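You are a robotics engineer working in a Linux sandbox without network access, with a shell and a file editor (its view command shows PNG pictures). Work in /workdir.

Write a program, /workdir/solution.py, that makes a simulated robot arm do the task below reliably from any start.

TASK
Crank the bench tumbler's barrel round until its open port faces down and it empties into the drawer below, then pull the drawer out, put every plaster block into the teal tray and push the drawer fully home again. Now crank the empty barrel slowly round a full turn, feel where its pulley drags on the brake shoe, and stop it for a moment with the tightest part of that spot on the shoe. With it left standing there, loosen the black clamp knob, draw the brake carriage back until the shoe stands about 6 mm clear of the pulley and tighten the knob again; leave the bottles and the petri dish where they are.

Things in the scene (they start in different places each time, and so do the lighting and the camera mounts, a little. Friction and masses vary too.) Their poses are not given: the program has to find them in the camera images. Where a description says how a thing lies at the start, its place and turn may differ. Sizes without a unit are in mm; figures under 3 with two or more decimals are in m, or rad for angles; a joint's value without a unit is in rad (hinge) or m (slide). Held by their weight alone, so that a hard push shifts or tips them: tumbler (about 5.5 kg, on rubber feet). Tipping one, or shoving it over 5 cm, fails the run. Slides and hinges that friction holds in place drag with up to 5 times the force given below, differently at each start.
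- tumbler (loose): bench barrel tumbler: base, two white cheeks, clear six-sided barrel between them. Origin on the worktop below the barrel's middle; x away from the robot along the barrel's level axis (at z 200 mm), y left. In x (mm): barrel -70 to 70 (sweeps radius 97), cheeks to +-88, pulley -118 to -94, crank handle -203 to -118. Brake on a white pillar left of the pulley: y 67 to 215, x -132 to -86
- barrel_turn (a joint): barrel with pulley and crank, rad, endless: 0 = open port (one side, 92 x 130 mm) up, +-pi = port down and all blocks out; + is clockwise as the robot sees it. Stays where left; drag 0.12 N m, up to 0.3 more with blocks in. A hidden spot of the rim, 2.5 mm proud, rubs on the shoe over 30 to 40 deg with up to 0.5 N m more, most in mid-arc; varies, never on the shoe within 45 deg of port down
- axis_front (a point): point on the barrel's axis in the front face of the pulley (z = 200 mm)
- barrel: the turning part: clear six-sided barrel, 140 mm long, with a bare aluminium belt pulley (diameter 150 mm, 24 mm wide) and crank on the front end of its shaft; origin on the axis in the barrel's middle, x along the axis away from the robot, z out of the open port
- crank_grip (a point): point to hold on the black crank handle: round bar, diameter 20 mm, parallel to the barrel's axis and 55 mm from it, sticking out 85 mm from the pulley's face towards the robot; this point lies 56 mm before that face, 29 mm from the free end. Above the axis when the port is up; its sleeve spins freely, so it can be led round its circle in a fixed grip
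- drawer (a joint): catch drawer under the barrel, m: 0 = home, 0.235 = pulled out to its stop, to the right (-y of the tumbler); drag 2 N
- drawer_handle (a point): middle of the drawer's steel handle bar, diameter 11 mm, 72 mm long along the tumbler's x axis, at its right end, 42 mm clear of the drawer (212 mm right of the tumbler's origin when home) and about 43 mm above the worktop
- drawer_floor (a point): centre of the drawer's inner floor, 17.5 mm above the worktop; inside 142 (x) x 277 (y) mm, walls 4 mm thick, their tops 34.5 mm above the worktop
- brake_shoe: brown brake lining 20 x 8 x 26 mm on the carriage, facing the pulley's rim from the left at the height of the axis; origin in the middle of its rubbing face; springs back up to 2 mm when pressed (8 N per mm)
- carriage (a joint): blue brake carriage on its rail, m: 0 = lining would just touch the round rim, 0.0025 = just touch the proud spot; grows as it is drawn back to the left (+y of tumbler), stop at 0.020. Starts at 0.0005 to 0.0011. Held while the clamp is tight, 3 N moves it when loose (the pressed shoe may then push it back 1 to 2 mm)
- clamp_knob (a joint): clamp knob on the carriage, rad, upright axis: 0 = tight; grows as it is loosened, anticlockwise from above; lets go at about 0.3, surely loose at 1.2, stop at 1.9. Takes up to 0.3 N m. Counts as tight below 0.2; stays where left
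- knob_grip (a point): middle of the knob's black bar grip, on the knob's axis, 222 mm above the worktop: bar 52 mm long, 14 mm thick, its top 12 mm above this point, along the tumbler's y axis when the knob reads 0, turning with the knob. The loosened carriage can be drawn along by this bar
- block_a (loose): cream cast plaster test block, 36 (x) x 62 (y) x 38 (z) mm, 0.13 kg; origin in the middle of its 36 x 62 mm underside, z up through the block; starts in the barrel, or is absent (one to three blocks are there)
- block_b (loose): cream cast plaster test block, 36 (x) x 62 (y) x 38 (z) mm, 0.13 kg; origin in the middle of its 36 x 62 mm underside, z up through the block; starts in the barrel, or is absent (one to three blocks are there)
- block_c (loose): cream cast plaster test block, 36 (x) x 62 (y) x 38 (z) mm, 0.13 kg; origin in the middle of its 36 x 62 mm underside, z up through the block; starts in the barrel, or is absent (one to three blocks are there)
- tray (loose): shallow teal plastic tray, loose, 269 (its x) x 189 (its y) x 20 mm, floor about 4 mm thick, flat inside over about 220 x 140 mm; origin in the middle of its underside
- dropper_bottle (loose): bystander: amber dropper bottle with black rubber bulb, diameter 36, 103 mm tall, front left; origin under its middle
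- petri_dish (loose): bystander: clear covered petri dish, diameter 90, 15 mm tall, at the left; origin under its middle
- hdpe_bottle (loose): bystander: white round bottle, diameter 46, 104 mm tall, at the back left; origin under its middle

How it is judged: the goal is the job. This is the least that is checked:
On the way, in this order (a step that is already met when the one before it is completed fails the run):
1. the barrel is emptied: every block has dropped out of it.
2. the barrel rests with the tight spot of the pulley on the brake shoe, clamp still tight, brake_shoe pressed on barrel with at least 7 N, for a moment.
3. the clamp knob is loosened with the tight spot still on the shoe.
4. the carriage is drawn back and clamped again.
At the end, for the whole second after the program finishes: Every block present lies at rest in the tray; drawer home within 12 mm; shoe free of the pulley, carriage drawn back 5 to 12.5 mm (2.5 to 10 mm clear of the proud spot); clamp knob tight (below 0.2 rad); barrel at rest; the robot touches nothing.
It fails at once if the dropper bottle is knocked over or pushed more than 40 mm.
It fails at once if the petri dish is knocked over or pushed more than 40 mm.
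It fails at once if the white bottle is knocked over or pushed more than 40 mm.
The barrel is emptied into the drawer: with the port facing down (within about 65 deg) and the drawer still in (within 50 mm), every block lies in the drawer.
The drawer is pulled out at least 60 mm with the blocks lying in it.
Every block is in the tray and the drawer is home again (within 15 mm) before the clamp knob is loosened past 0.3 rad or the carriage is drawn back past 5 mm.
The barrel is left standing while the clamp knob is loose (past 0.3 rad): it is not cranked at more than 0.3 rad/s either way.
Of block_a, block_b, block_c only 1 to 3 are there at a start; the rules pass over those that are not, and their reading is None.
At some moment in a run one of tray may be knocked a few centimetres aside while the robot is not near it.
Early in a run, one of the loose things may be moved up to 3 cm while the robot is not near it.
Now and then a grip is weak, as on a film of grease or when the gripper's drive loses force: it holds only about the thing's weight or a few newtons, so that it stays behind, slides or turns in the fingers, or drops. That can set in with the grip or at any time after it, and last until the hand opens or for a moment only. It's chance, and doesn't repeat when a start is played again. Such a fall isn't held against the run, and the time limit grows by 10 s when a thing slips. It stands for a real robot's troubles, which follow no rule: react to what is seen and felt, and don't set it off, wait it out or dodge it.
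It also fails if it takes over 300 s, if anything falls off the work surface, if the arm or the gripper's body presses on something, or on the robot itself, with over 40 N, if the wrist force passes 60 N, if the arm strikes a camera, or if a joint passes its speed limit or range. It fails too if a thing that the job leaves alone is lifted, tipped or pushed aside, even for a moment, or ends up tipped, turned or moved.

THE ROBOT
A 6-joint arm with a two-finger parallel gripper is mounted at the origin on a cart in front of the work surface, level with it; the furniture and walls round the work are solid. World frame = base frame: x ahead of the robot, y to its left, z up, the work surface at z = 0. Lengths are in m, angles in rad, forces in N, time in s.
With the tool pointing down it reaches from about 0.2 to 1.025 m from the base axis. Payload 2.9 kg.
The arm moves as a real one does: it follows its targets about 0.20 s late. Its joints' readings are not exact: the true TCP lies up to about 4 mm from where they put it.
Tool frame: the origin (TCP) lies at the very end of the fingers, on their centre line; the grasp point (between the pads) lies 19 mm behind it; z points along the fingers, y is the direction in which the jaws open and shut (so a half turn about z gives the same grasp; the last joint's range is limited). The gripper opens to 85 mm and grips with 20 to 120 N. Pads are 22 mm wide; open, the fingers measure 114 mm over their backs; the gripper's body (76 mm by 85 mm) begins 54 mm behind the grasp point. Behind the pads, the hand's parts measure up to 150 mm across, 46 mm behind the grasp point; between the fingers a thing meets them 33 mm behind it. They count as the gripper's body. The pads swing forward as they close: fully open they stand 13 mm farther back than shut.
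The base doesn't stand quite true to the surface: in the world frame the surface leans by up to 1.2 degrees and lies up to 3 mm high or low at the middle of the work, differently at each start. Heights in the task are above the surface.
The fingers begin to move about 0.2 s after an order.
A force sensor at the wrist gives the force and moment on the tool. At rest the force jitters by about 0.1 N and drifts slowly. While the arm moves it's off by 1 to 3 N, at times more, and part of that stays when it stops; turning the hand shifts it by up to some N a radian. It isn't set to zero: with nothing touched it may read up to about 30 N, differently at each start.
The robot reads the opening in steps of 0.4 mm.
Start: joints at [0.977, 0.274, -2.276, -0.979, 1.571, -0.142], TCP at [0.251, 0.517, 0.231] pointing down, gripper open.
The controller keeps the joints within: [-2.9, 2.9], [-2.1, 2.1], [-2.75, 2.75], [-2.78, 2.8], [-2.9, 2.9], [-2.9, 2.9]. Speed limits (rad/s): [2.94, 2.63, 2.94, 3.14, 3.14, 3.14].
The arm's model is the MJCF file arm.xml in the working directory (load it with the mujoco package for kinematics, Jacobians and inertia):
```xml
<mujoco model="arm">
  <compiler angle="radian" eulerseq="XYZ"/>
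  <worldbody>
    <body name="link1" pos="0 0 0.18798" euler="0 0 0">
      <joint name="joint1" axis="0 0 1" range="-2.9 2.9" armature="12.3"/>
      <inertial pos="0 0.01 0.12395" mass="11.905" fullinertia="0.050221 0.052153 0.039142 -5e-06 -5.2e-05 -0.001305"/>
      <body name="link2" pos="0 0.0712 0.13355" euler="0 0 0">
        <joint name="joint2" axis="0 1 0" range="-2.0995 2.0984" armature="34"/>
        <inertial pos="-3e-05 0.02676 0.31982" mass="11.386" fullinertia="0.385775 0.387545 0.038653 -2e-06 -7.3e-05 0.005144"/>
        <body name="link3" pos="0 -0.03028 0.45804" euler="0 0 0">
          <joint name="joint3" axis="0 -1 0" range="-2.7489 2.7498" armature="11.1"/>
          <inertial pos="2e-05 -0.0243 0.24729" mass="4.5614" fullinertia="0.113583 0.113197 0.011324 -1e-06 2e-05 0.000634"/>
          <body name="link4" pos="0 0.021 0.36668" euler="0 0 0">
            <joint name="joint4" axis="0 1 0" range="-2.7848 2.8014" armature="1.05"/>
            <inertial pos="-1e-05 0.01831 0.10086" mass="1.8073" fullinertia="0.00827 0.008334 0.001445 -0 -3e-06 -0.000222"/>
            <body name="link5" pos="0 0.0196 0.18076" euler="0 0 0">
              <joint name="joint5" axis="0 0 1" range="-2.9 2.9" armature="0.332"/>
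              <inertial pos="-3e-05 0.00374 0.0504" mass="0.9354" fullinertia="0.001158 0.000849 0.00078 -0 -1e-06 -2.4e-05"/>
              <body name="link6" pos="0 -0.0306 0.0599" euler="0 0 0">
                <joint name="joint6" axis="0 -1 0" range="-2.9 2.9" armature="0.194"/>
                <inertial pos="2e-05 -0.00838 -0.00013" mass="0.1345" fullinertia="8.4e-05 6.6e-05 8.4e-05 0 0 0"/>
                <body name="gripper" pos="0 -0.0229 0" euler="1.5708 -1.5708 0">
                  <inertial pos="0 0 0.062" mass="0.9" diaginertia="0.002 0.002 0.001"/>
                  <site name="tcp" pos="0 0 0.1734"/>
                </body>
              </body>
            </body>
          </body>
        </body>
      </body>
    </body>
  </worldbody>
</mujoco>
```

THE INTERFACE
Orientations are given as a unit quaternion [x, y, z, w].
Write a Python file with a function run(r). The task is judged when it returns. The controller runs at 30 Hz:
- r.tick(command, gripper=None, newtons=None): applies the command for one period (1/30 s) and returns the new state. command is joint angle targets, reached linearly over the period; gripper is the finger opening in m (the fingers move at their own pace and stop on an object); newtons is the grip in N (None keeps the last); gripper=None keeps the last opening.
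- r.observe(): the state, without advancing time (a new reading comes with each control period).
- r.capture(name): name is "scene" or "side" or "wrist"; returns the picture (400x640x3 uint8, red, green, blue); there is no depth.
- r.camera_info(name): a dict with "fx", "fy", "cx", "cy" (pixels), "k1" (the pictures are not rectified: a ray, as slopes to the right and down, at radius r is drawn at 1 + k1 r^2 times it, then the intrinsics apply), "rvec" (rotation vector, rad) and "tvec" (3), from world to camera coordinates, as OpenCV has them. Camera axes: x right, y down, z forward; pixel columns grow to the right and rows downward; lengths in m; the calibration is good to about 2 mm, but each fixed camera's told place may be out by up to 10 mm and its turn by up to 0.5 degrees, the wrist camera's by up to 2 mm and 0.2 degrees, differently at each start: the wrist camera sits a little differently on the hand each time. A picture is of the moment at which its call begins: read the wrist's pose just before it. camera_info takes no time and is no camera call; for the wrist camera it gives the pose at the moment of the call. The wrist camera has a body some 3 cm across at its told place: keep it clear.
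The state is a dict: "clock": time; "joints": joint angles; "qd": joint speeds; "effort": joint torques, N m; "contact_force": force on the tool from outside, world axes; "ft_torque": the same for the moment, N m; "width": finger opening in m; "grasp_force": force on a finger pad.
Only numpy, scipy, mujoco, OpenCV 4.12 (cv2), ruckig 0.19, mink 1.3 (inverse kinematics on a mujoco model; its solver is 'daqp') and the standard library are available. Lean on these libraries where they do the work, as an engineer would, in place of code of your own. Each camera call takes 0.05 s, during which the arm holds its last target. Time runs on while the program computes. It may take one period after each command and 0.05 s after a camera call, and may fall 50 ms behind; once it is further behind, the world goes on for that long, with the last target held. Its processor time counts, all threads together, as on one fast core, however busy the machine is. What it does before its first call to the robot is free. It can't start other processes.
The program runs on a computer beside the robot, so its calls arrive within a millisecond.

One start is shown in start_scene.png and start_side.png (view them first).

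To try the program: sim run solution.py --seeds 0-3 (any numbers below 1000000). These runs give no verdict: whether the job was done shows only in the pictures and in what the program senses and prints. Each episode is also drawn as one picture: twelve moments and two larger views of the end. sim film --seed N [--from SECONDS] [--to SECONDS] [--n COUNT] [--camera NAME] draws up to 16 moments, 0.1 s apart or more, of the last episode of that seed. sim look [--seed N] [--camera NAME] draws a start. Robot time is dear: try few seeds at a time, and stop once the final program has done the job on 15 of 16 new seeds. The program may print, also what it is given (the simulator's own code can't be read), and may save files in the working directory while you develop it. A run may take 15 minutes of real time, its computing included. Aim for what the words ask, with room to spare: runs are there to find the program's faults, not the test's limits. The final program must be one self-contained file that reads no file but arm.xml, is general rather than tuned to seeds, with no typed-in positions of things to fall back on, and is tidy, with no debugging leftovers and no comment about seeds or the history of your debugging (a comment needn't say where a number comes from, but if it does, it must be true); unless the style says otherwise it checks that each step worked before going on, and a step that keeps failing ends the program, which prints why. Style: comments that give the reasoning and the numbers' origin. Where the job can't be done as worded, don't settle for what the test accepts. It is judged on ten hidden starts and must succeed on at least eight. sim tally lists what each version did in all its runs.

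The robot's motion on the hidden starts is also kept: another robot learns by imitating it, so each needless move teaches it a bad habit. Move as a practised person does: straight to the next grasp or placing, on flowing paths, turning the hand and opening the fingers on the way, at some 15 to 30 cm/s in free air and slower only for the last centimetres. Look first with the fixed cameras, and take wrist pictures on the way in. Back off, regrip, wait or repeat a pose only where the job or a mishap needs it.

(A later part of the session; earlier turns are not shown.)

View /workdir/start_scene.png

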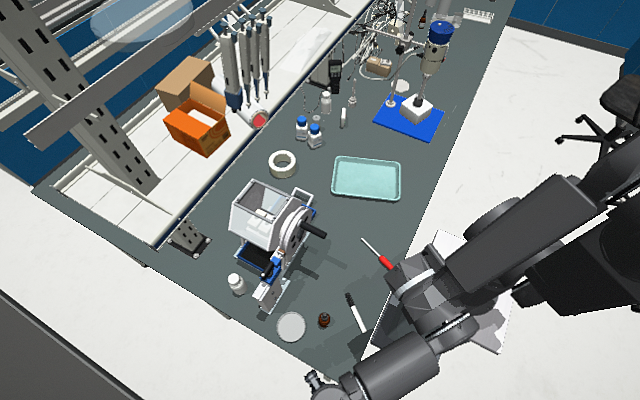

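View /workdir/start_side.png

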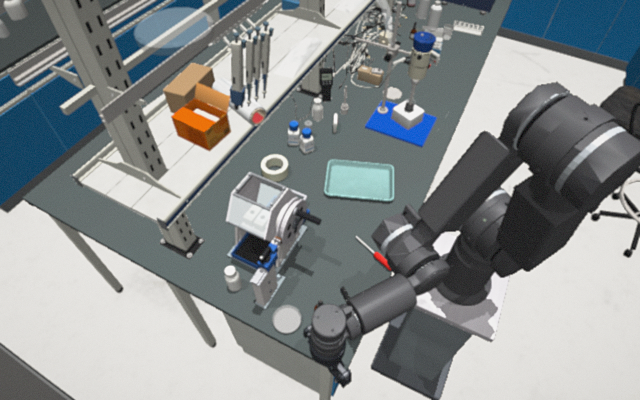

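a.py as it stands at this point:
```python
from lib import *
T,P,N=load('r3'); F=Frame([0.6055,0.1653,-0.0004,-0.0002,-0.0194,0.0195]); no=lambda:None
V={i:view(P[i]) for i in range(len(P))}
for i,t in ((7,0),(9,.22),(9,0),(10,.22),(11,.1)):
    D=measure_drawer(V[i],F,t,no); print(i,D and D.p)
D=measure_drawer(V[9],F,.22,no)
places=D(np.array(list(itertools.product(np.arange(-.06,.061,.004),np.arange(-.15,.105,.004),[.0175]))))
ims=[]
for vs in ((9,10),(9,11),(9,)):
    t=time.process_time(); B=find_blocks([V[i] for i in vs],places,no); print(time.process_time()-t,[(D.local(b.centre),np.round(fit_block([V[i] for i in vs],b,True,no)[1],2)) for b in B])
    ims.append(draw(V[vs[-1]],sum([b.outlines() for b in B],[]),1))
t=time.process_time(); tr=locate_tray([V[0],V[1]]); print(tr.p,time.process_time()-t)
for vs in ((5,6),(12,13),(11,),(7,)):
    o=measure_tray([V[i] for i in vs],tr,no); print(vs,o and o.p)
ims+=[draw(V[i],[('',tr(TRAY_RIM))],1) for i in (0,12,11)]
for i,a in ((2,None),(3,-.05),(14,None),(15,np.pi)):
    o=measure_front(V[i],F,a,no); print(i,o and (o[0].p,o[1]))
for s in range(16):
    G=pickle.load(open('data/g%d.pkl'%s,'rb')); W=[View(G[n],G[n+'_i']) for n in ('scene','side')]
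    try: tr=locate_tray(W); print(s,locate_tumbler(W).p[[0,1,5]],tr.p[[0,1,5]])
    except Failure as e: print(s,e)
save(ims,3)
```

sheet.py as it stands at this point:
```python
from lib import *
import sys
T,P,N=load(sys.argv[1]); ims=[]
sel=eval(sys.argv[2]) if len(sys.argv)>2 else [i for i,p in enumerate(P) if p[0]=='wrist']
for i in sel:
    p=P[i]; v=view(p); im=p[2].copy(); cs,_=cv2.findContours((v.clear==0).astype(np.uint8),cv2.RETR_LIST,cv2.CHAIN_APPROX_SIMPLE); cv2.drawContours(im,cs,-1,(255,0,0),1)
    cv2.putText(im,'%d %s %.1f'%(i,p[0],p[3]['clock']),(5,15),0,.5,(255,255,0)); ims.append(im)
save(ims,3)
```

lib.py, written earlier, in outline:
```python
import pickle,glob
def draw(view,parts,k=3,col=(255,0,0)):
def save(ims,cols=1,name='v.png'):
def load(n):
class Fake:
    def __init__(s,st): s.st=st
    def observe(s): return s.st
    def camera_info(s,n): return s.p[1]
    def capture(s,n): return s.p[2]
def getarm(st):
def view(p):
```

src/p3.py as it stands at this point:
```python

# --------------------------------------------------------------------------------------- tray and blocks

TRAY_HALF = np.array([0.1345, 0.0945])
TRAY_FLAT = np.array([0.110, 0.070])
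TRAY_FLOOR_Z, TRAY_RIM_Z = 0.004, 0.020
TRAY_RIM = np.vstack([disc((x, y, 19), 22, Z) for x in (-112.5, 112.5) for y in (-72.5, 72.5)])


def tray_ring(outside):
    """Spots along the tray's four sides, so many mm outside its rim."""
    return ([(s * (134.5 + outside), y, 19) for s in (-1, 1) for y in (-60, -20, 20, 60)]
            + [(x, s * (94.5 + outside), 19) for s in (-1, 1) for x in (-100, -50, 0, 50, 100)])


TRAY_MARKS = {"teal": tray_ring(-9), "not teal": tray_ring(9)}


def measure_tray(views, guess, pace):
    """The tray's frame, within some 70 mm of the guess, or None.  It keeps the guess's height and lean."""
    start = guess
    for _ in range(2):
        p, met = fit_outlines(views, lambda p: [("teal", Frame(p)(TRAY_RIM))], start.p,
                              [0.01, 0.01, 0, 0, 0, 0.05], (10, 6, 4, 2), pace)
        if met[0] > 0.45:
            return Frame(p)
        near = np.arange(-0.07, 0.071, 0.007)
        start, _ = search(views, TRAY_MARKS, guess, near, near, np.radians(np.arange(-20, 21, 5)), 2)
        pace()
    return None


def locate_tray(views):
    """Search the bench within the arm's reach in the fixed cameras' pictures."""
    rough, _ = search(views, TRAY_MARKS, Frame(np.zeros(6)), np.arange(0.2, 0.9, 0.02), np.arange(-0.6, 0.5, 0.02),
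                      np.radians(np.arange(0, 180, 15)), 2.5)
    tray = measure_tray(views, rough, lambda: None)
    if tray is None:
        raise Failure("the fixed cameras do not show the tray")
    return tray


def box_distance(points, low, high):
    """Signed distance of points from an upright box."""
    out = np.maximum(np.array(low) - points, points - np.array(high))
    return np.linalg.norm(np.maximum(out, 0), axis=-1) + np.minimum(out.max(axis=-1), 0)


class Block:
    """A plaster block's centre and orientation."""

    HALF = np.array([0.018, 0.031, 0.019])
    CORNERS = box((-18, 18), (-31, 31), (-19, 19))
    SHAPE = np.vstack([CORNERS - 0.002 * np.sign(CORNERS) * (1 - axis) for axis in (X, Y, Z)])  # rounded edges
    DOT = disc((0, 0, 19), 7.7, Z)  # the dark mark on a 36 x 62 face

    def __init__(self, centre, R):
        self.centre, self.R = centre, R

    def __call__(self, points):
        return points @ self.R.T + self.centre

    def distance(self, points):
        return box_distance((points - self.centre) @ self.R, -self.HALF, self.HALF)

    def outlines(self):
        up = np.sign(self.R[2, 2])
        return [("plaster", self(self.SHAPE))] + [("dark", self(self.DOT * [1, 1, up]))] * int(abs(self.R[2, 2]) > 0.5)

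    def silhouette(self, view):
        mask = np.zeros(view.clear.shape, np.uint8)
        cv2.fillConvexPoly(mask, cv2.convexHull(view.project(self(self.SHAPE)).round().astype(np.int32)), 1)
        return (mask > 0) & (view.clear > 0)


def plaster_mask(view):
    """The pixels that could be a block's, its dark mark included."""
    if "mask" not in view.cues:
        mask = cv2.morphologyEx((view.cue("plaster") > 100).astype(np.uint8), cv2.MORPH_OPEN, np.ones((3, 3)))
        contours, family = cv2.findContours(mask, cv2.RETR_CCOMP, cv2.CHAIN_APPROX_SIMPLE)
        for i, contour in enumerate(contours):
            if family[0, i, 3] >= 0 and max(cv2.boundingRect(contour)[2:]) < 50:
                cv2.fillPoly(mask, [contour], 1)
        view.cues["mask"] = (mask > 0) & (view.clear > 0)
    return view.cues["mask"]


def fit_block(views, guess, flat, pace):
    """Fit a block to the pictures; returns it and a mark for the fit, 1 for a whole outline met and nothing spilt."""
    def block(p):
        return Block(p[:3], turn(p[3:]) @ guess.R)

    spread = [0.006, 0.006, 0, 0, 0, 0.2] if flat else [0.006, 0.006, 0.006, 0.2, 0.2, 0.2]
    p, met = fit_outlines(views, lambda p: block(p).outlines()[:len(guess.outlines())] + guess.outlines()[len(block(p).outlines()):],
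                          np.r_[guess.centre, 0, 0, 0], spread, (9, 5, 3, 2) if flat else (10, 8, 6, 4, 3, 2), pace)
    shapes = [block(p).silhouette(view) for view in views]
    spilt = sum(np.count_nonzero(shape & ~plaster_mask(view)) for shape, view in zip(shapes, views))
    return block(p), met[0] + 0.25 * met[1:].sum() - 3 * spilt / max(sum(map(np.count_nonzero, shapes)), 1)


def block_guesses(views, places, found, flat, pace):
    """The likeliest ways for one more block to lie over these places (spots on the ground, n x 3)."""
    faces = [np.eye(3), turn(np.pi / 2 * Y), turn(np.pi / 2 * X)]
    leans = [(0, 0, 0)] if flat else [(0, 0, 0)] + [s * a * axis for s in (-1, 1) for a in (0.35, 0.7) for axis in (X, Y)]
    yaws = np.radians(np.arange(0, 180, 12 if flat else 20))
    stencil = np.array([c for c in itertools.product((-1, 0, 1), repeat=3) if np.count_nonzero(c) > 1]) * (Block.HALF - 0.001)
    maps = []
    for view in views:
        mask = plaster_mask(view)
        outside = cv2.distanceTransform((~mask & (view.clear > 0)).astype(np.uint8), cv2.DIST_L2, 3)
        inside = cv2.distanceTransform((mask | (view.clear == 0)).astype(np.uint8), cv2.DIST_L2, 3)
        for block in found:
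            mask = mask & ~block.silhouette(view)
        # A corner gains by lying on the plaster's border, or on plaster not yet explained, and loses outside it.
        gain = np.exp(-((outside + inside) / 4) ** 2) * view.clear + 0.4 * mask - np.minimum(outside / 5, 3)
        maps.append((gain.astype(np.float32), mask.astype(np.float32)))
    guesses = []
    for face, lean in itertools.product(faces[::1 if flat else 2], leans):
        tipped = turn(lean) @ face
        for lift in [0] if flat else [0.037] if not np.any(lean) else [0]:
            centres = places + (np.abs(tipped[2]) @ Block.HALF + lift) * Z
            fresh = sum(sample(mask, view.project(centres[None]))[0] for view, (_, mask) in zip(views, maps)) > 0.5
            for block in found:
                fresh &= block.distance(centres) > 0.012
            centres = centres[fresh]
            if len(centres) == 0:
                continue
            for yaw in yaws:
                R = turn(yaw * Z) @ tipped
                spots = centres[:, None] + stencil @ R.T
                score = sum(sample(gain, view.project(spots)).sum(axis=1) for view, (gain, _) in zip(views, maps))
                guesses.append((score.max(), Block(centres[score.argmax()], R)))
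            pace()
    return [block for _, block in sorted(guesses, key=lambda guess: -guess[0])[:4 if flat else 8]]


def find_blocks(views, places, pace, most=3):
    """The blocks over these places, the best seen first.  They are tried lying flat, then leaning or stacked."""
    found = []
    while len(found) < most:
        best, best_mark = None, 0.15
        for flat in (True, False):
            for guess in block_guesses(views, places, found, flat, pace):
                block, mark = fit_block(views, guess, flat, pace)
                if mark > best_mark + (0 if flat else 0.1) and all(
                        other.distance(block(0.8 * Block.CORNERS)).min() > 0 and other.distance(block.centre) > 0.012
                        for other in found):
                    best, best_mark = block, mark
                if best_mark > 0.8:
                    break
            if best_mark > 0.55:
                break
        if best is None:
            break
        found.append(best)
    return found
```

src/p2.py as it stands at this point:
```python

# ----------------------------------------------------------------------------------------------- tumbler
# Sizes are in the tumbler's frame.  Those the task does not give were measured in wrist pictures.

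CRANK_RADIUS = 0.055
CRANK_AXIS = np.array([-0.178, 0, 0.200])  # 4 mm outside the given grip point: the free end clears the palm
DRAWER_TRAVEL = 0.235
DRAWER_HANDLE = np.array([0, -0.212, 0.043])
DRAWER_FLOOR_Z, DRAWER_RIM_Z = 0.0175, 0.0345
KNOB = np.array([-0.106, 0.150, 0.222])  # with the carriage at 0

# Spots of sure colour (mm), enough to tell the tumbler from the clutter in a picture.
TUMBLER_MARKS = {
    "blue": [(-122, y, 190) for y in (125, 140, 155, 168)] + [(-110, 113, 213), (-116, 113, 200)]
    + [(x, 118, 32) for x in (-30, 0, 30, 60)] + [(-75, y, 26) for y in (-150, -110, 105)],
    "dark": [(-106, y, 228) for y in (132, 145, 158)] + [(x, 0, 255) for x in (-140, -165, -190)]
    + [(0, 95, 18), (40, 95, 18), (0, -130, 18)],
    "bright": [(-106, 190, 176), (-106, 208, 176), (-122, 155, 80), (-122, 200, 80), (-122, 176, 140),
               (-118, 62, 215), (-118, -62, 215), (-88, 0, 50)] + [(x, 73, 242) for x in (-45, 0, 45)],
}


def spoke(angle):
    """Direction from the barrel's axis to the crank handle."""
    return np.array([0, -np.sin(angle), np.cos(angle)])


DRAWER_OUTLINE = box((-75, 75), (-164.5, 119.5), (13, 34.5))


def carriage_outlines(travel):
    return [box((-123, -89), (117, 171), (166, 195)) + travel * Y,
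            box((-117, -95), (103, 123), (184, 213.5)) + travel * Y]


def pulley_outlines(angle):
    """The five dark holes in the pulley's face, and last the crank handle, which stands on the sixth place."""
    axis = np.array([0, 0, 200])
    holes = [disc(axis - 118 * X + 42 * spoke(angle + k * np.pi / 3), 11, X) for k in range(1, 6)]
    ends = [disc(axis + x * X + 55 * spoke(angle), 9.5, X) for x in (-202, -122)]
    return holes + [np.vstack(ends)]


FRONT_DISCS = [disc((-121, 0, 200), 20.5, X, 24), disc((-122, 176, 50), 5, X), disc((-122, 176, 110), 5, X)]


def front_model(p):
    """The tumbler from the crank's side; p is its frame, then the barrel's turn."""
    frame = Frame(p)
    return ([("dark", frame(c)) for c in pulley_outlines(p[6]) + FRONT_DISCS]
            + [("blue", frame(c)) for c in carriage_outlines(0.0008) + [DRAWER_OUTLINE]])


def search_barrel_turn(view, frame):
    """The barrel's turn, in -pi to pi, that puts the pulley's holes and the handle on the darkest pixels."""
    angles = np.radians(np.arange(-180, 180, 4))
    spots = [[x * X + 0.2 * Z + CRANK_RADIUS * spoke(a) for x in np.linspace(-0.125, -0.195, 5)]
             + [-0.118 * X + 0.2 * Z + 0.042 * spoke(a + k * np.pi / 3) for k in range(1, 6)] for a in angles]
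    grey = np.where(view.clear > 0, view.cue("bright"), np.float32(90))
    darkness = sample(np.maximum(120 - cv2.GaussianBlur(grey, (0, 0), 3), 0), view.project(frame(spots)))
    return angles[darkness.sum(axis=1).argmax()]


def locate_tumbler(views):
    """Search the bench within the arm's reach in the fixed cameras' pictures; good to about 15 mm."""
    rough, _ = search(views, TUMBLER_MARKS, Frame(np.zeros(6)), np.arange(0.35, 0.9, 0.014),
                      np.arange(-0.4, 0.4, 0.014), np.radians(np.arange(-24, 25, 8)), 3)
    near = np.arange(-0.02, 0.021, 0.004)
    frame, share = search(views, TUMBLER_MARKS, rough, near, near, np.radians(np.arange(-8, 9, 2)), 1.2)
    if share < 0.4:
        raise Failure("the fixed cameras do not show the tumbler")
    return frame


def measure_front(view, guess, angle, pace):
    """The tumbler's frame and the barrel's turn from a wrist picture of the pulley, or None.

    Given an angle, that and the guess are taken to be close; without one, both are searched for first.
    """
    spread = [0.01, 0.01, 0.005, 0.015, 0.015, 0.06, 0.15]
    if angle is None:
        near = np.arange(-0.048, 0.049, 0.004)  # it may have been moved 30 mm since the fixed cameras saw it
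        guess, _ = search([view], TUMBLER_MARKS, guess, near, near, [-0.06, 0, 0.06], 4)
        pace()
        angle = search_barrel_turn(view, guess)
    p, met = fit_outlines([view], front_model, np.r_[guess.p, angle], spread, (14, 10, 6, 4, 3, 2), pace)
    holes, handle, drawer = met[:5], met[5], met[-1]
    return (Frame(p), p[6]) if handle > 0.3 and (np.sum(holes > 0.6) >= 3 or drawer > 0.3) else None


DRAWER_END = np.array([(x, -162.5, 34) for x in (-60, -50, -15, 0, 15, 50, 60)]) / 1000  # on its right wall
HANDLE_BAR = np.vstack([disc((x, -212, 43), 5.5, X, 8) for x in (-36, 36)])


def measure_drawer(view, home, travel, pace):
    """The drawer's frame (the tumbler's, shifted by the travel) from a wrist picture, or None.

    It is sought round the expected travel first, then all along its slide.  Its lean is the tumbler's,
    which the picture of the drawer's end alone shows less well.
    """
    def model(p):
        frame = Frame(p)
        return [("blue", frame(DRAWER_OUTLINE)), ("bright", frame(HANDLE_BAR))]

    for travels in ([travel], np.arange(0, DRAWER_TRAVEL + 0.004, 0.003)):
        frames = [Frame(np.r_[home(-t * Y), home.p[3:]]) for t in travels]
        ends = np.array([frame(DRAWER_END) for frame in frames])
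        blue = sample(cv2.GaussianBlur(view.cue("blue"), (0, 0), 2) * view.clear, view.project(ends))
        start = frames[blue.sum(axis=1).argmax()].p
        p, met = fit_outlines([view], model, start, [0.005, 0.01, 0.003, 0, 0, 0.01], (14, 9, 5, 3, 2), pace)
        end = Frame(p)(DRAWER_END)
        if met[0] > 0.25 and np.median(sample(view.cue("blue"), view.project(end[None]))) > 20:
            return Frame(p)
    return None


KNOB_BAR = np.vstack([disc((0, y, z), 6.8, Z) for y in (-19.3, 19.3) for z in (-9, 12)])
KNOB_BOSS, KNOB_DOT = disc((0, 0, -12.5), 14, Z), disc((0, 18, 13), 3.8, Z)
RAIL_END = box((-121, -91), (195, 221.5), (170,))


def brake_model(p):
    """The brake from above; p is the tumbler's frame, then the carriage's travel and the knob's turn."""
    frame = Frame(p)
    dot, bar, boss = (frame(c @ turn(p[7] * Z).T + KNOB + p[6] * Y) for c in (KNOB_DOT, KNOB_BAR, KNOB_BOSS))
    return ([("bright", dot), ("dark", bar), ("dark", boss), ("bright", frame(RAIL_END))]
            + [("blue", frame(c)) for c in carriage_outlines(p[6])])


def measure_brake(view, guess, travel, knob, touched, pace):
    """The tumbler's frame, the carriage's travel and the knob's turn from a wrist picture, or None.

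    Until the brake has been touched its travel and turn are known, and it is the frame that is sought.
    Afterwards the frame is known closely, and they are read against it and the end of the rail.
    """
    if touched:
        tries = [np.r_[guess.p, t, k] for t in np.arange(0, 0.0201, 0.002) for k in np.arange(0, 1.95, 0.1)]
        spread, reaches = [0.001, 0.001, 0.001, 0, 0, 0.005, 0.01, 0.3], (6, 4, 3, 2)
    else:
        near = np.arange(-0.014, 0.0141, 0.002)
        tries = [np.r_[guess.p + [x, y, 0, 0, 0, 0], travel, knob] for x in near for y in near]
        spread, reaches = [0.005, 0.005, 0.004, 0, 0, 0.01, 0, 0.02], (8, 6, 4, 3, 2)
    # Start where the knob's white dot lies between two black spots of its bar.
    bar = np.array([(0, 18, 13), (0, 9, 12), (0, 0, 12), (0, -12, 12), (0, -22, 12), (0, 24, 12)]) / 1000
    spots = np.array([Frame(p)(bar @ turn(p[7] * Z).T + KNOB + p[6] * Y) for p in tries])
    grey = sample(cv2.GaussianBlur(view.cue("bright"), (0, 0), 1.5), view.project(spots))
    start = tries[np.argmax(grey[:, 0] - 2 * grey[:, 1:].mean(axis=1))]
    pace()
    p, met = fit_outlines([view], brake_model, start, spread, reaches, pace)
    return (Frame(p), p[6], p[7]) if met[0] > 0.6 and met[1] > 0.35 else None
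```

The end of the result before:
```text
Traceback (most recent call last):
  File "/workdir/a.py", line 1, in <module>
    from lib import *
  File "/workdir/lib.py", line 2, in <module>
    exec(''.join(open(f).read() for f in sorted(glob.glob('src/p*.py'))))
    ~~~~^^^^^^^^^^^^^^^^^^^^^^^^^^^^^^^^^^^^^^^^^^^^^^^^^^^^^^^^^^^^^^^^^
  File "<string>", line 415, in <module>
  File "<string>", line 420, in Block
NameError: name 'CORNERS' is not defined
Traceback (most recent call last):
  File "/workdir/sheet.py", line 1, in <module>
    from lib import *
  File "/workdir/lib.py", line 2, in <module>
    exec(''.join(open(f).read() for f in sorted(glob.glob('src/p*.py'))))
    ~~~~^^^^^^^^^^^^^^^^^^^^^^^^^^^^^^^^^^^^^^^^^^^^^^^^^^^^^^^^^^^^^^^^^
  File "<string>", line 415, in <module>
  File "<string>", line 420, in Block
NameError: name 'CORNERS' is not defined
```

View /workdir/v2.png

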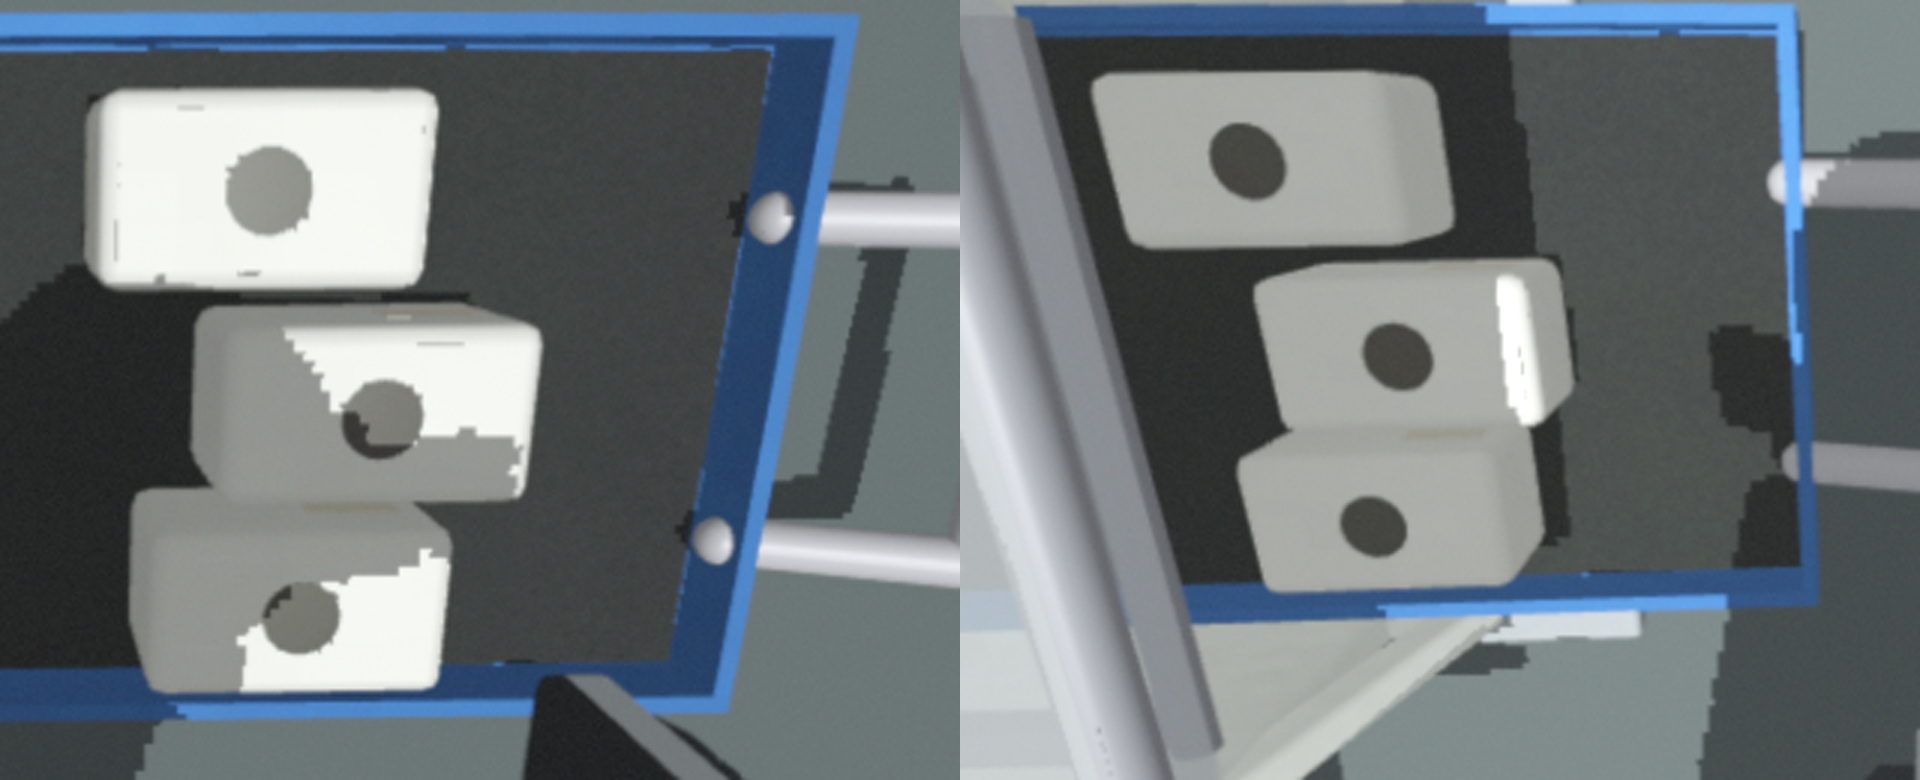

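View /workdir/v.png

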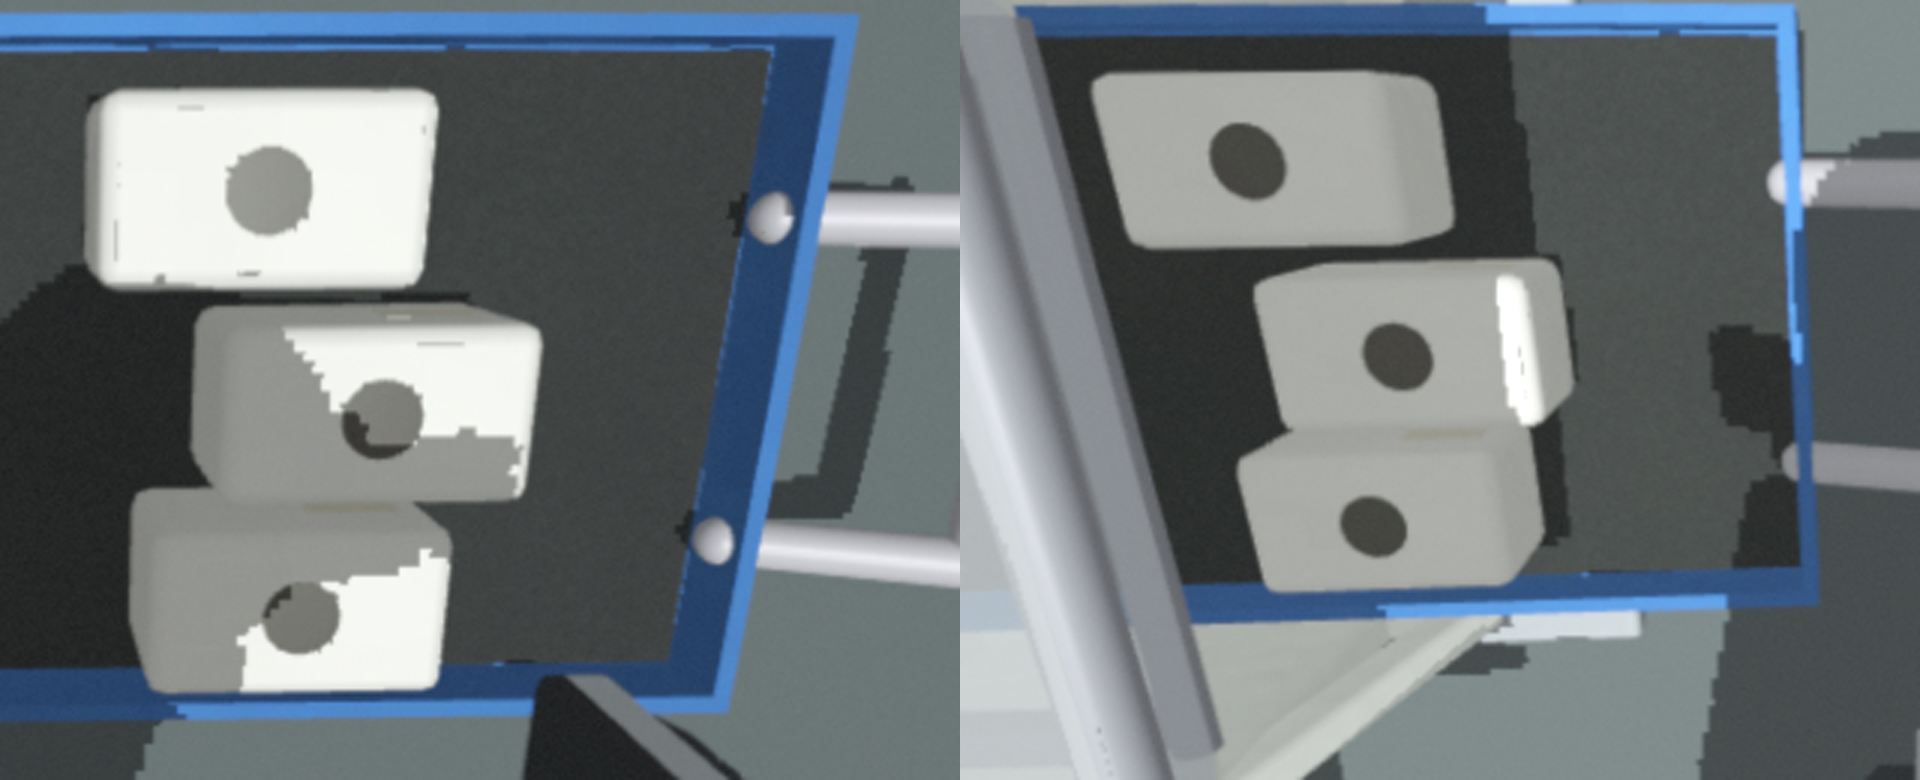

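```bash
cd /workdir; python3 - <<'E'
s=open('src/p3.py').read()
s=s.replace('''    SHAPE = np.vstack([CORNERS - 0.002 * np.sign(CORNERS) * (1 - axis) for axis in (X, Y, Z)])  # rounded edges
''','''    SHAPE = (CORNERS - 0.002 * np.sign(CORNERS) * (1 - np.eye(3)[:, None])).reshape(-1, 3)  # its edges are rounded
''')
a=s.index("    def outlines(self):"); b=s.index("    def silhouette"); s=s[:a]+s[b:]
a=s.index("    spread = [0.006, 0.006, 0, 0"); b=s.index("    shapes = [block(p)")
s=s[:a]+'''    parts = [("plaster", Block.SHAPE)]
    if abs(guess.R[2, 2]) > 0.5:
        parts.append(("dark", Block.DOT * [1, 1, np.sign(guess.R[2, 2])]))
    spread = [0.006, 0.006, 0, 0, 0, 0.2] if flat else [0.006, 0.006, 0.006, 0.2, 0.2, 0.2]
    p, met = fit_outlines(views, lambda p: [(cue, block(p)(corners)) for cue, corners in parts],
                          np.r_[guess.centre, 0, 0, 0], spread, (9, 5, 3, 2) if flat else (10, 8, 6, 4, 3, 2), pace)
'''+s[b:]
a=s.index("    guesses = []\n"); b=s.index("    return [block for _, block in sorted")
s=s[:a]+'''    guesses = []
    for tipped, lift in lies:
        centres = places + (np.abs(tipped[2]) @ Block.HALF + lift) * Z
        fresh = sum(sample(mask, view.project(centres[None]))[0] for view, (_, mask) in zip(views, maps)) > 0.5
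        for block in found:
            fresh &= block.distance(centres) > 0.012
        centres = centres[fresh]
        if len(centres) == 0:
            continue
        for yaw in yaws:
            R = turn(yaw * Z) @ tipped
            spots = centres[:, None] + stencil @ R.T
            score = sum(sample(gain, view.project(spots)).sum(axis=1) for view, (gain, _) in zip(views, maps))
            guesses.append((score.max(), Block(centres[score.argmax()], R)))
        pace()
'''+s[b:]
a=s.index("    faces = [np.eye(3)"); b=s.index("    stencil =")
s=s[:a]+'''    if flat:  # on each of its three faces
        lies = [(np.eye(3), 0), (turn(np.pi / 2 * Y), 0), (turn(np.pi / 2 * X), 0)]
        yaws = np.radians(np.arange(0, 180, 12))
    else:  # on another block, or with an end or a side propped up
        lies = [(np.eye(3), 0.037)] + [(turn(a * X), 0) for a in (0.3, 0.7, 1.1)] + [(turn(a * Y), 0) for a in (0.4, 0.8)]
        yaws, places = np.radians(np.arange(0, 360, 20)), places[::2]
'''+s[b:]
s=s.replace('''    stencil = np.array([c for c in itertools.product((-1, 0, 1), repeat=3) if np.count_nonzero(c) > 1]) * (Block.HALF - 0.001)
''','''    stencil = np.array([c for c in itertools.product((-1, 0, 1), repeat=3) if np.count_nonzero(c) > 1])
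    stencil = stencil * (Block.HALF - 0.001)  # its corners and the middles of its edges
''')
open('src/p3.py','w').write(s)
E
python3 a.py && cp v.png v2.png && python3 sheet.py r3 "[3,4,7,9,15,17]" && python3 -c "
import cv2,numpy as np
cv2.imwrite('v.png',np.vstack([cv2.imread('v2.png'),cv2.imread('v.png')]))"
```

View /workdir/v.png

```text
7 None
9 [ 0.6171 -0.0583 -0.0028 -0.0002 -0.0194  0.0271]
9 [ 0.6171 -0.0587 -0.0022 -0.0002 -0.0194  0.0269]
10 [ 0.6165 -0.0611  0.0014 -0.0002 -0.0194  0.0269]
11 [ 0.6153 -0.0596 -0.0027 -0.0002 -0.0194  0.0289]
0.3917125440000002 [(array([ 0.041 , -0.0504,  0.0365]), np.float64(1.01)), (array([-0.0018, -0.0751,  0.0365]), np.float64(0.7)), (array([-0.0438, -0.062 ,  0.0366]), np.float64(0.69))]
Traceback (most recent call last):
  File "/workdir/a.py", line 11, in <module>
    ims.append(draw(V[vs[-1]],sum([b.outlines() for b in B],[]),1))
                                   ^^^^^^^^^^
AttributeError: 'Block' object has no attribute 'outlines'
```

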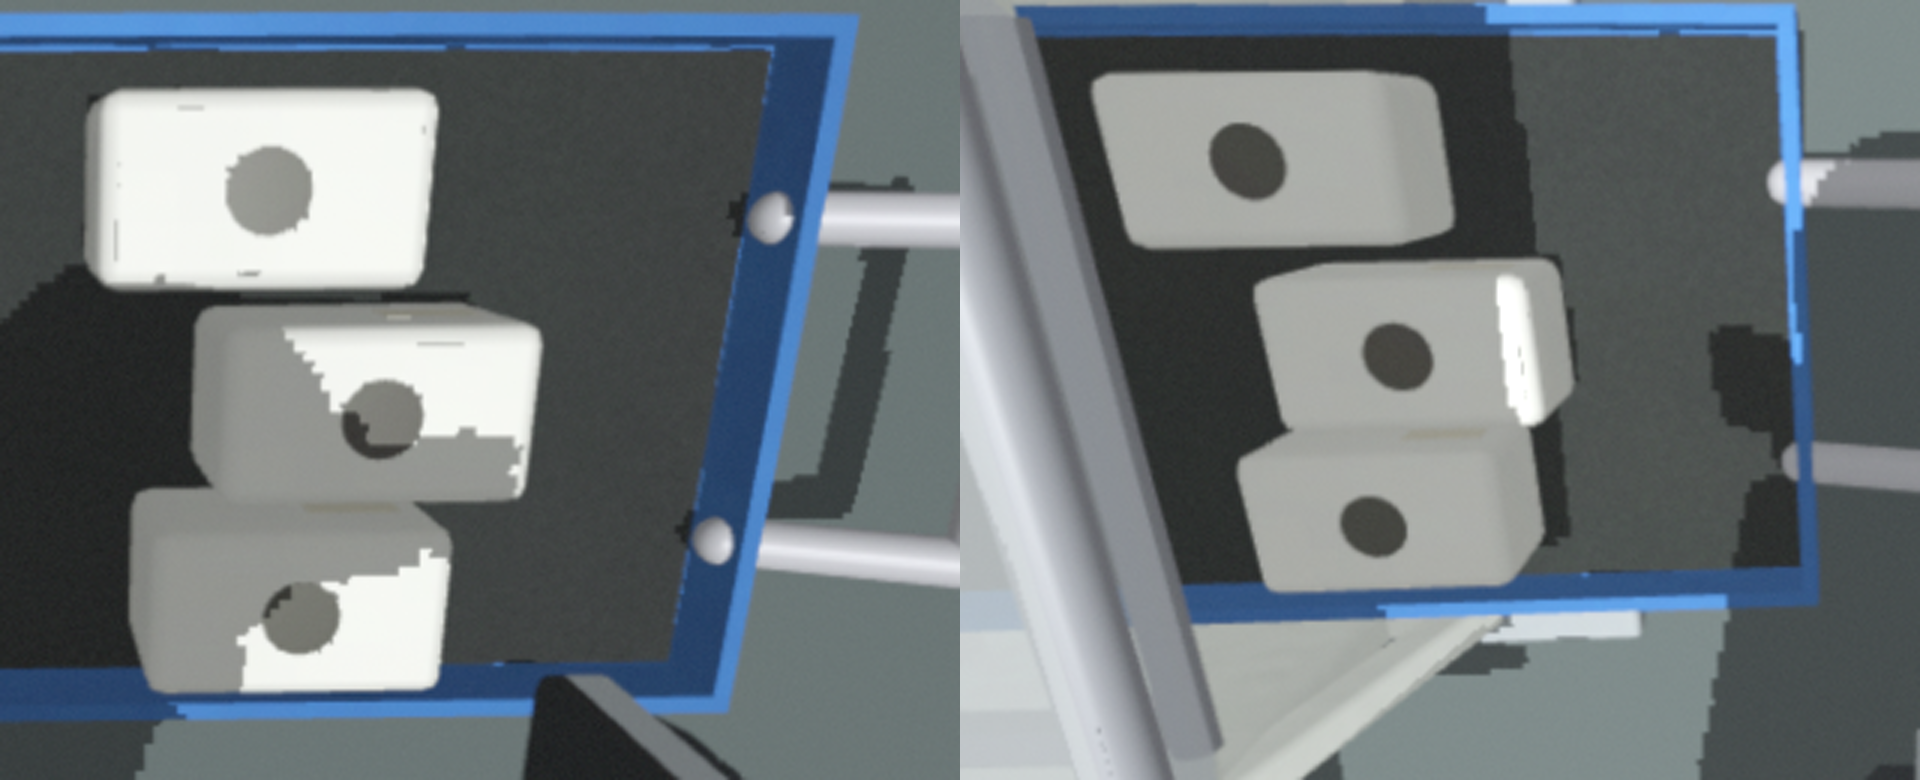

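```bash
cd /workdir; cat > b.py <<'E'
from lib import *
T,P,N=load('r3'); V={i:view(P[i]) for i in range(len(P))}
def model(p): return [('blue',Frame(p)(box((-p[6],p[6]),(-164.5,p[7]),(p[8],34.5))))]
for vs in ((9,),(10,),(11,),(9,10,11)):
    x,m=fit_outlines([V[i] for i in vs],model,[.6171,-.0583,-.001,0,-.0194,.027,75,119.5,13],[.005,.005,.003,.02,.02,.01,len(vs)>1,3,0],(8,6,4,3,2,2)); print(vs,x,m)
save([draw(V[i],model(x),3) for i in (10,)])
E
python3 b.py
```

View /workdir/v.png

```text
(9,) [  0.6168  -0.0612   0.002    0.0031  -0.0173   0.0273  75.     119.5153  13.    ] [0.9554]
(10,) [  0.6164  -0.0613   0.0017   0.0046  -0.0183   0.0275  75.     119.3569  13.    ] [0.934]
(11,) [  0.6162  -0.0622   0.0007   0.0024  -0.0206   0.0285  75.     120.5376  13.    ] [1.]
(9, 10, 11) [  0.6165  -0.0621   0.0009   0.0074  -0.0185   0.0274  75.1906 120.498   13.    ] [0.8854]
```

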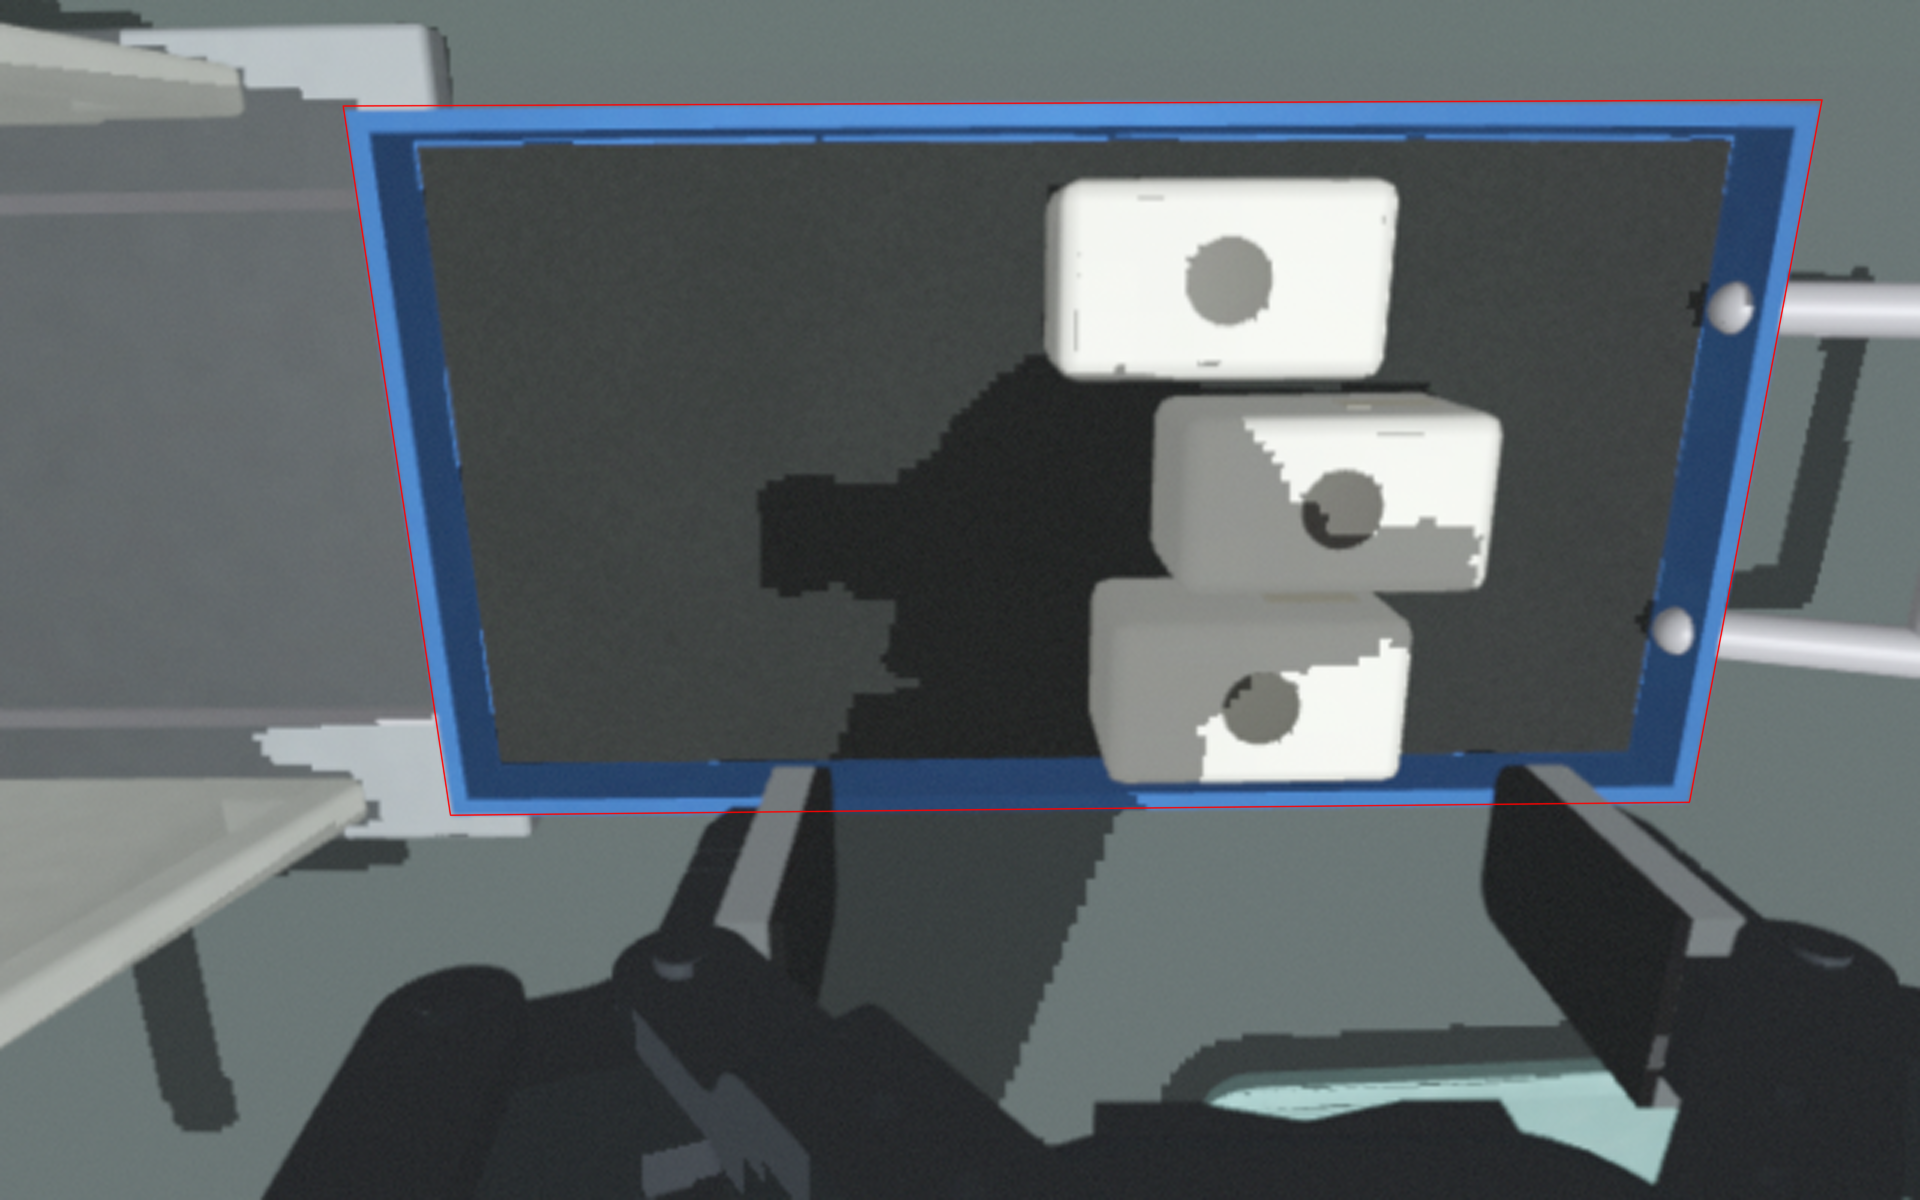

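```bash
cd /workdir; python3 - <<'E'
s=open('src/p2.py').read()
s=s.replace("(-164.5, 119.5)","(-164.5, 120.5)")
s=s.replace('''HANDLE_BAR = np.vstack([disc((x, -212, 43), 5.5, X, 8) for x in (-36, 36)])
''','')
s=s.replace('''    def model(p):
        frame = Frame(p)
        return [("blue", frame(DRAWER_OUTLINE)), ("bright", frame(HANDLE_BAR))]

''','').replace('''fit_outlines([view], model, start, [0.005, 0.01, 0.003, 0, 0, 0.01], (14, 9, 5, 3, 2), pace)''','''fit_outlines([view], lambda p: [("blue", Frame(p)(DRAWER_OUTLINE))], start,
                              [0.005, 0.01, 0.003, 0, 0, 0.01], (14, 9, 5, 3, 2), pace)''')
open('src/p2.py','w').write(s)
E
sed -i 's/sum(\[b.outlines() for b in B\],\[\])/[("",b(b.SHAPE)) for b in B]/' a.py
cat >> b.py <<'E'
D=Frame(x)
def model(p): return [('bright',D(np.vstack([disc((xx,p[0],p[1]),p[2],X,12) for xx in (-33,33)])))]
print(fit_outlines([V[9],V[11]],model,[-212,43,5.5],[5,5,1],(8,6,4,3,2)))
F=Frame([0.6055,0.1653,-0.0004,-0.0002,-0.0194,0.0195])
p,m=fit_outlines([V[7]],lambda p:[('blue',Frame(p)(DRAWER_OUTLINE))],F.p,[0.005, 0.01, 0.003, 0, 0, 0.01], (14, 9, 5, 3, 2)); print(p,m,sample(V[7].cue('blue'),V[7].project(Frame(p)(DRAWER_END)[None])))
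E
python3 b.py | tail -2; python3 a.py && cp v.png v2.png && python3 sheet.py r3 "[3,4,7,9,15,17]" && python3 -c "
import cv2,numpy as np
cv2.imwrite('v.png',np.vstack([cv2.imread('v2.png'),cv2.imread('v.png')]))"
```

```text
(array([-209.736 ,   41.624 ,    2.9827]), array([0.6915]))
[ 0.609   0.1615 -0.0009 -0.0002 -0.0194  0.0271] [0.7083] [[ 64.8867  65.8594  66.252  101.6841  71.2012 105.3516 104.8945]]
7 [ 0.609   0.1615 -0.0009 -0.0002 -0.0194  0.0271]
9 [ 0.6169 -0.0615  0.001  -0.0002 -0.0194  0.0272]
9 [ 0.6169 -0.0615  0.001  -0.0002 -0.0194  0.027 ]
10 [ 0.6166 -0.0617  0.0006 -0.0002 -0.0194  0.0269]
11 [ 0.6162 -0.0621  0.0007 -0.0002 -0.0194  0.0289]
0.9251689220000001 [(array([ 0.0411, -0.0467,  0.0365]), np.float64(0.92)), (array([-0.001 , -0.071 ,  0.0365]), np.float64(0.62)), (array([-0.0423, -0.0582,  0.0365]), np.float64(0.63))]
0.8378730599999997 [(array([ 0.0418, -0.0468,  0.0365]), np.float64(0.84)), (array([-0.0421, -0.0584,  0.0365]), np.float64(0.82)), (array([-0.0013, -0.071 ,  0.0365]), np.float64(0.74))]
0.3540401710000003 [(array([ 0.042 , -0.0467,  0.0365]), np.float64(0.99)), (array([-0.0008, -0.0711,  0.0365]), np.float64(0.81)), (array([-0.0421, -0.0583,  0.0365]), np.float64(0.74))]
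[ 0.3668 -0.2574  0.      0.      0.      1.6168] 0.47896090999999963
(5, 6) [ 0.3658 -0.2603  0.      0.      0.      1.6241]
(12, 13) [ 0.3662 -0.2599  0.      0.      0.      1.6244]
(11,) None
(7,) None
2 (array([ 0.6053,  0.1643, -0.0002, -0.003 , -0.0196,  0.0159]), np.float64(-0.04701989728980493))
3 (array([ 0.6056,  0.1628,  0.0008, -0.0076, -0.0207,  0.0155]), np.float64(-0.04185044918079978))
14 (array([ 0.6048,  0.1603,  0.    , -0.0212, -0.0171,  0.012 ]), np.float64(-3.1481045544801214))
15 (array([ 0.6048,  0.1577,  0.0009,  0.0088, -0.0196,  0.0263]), np.float64(3.2794634457339))
0 [ 0.562   0.166  -0.0698] [ 0.4572 -0.2767  2.9601]
1 [0.622  0.166  0.0698] [ 0.4639 -0.2301  2.9264]
2 [0.66  0.164 0.   ] [ 0.3829 -0.2973  0.0155]
3 [0.602 0.16  0.   ] [ 0.3668 -0.2574  1.6168]
4 [ 0.614   0.17   -0.0698] [ 0.4797 -0.3066  2.0181]
5 [ 0.608   0.054  -0.0349] [ 0.4225 -0.2349  2.9177]
6 [0.626 0.048 0.   ] [ 0.425  -0.2981 -0.0162]
7 [ 0.6     0.062  -0.0349] [ 0.4148 -0.257   1.8845]
8 [0.606  0.06   0.0698] [ 0.4107 -0.2993  2.6673]
9 [0.63   0.158  0.0698] [ 0.398  -0.161   1.0249]
10 [ 0.598   0.058  -0.0349] [ 0.3838 -0.2931  1.2457]
11 [ 0.638   0.052  -0.0698] [ 0.4628 -0.2654  2.0554]
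12 [ 0.644   0.16   -0.0349] [ 0.3956 -0.2453  2.5194]
13 [0.554  0.188  0.0698] [ 0.416  -0.2749  0.5646]
14 [0.59   0.106  0.0698] [ 0.3836 -0.3051  1.3779]
15 [ 0.586   0.136  -0.0698] [ 0.3576 -0.1991  0.0266]
```

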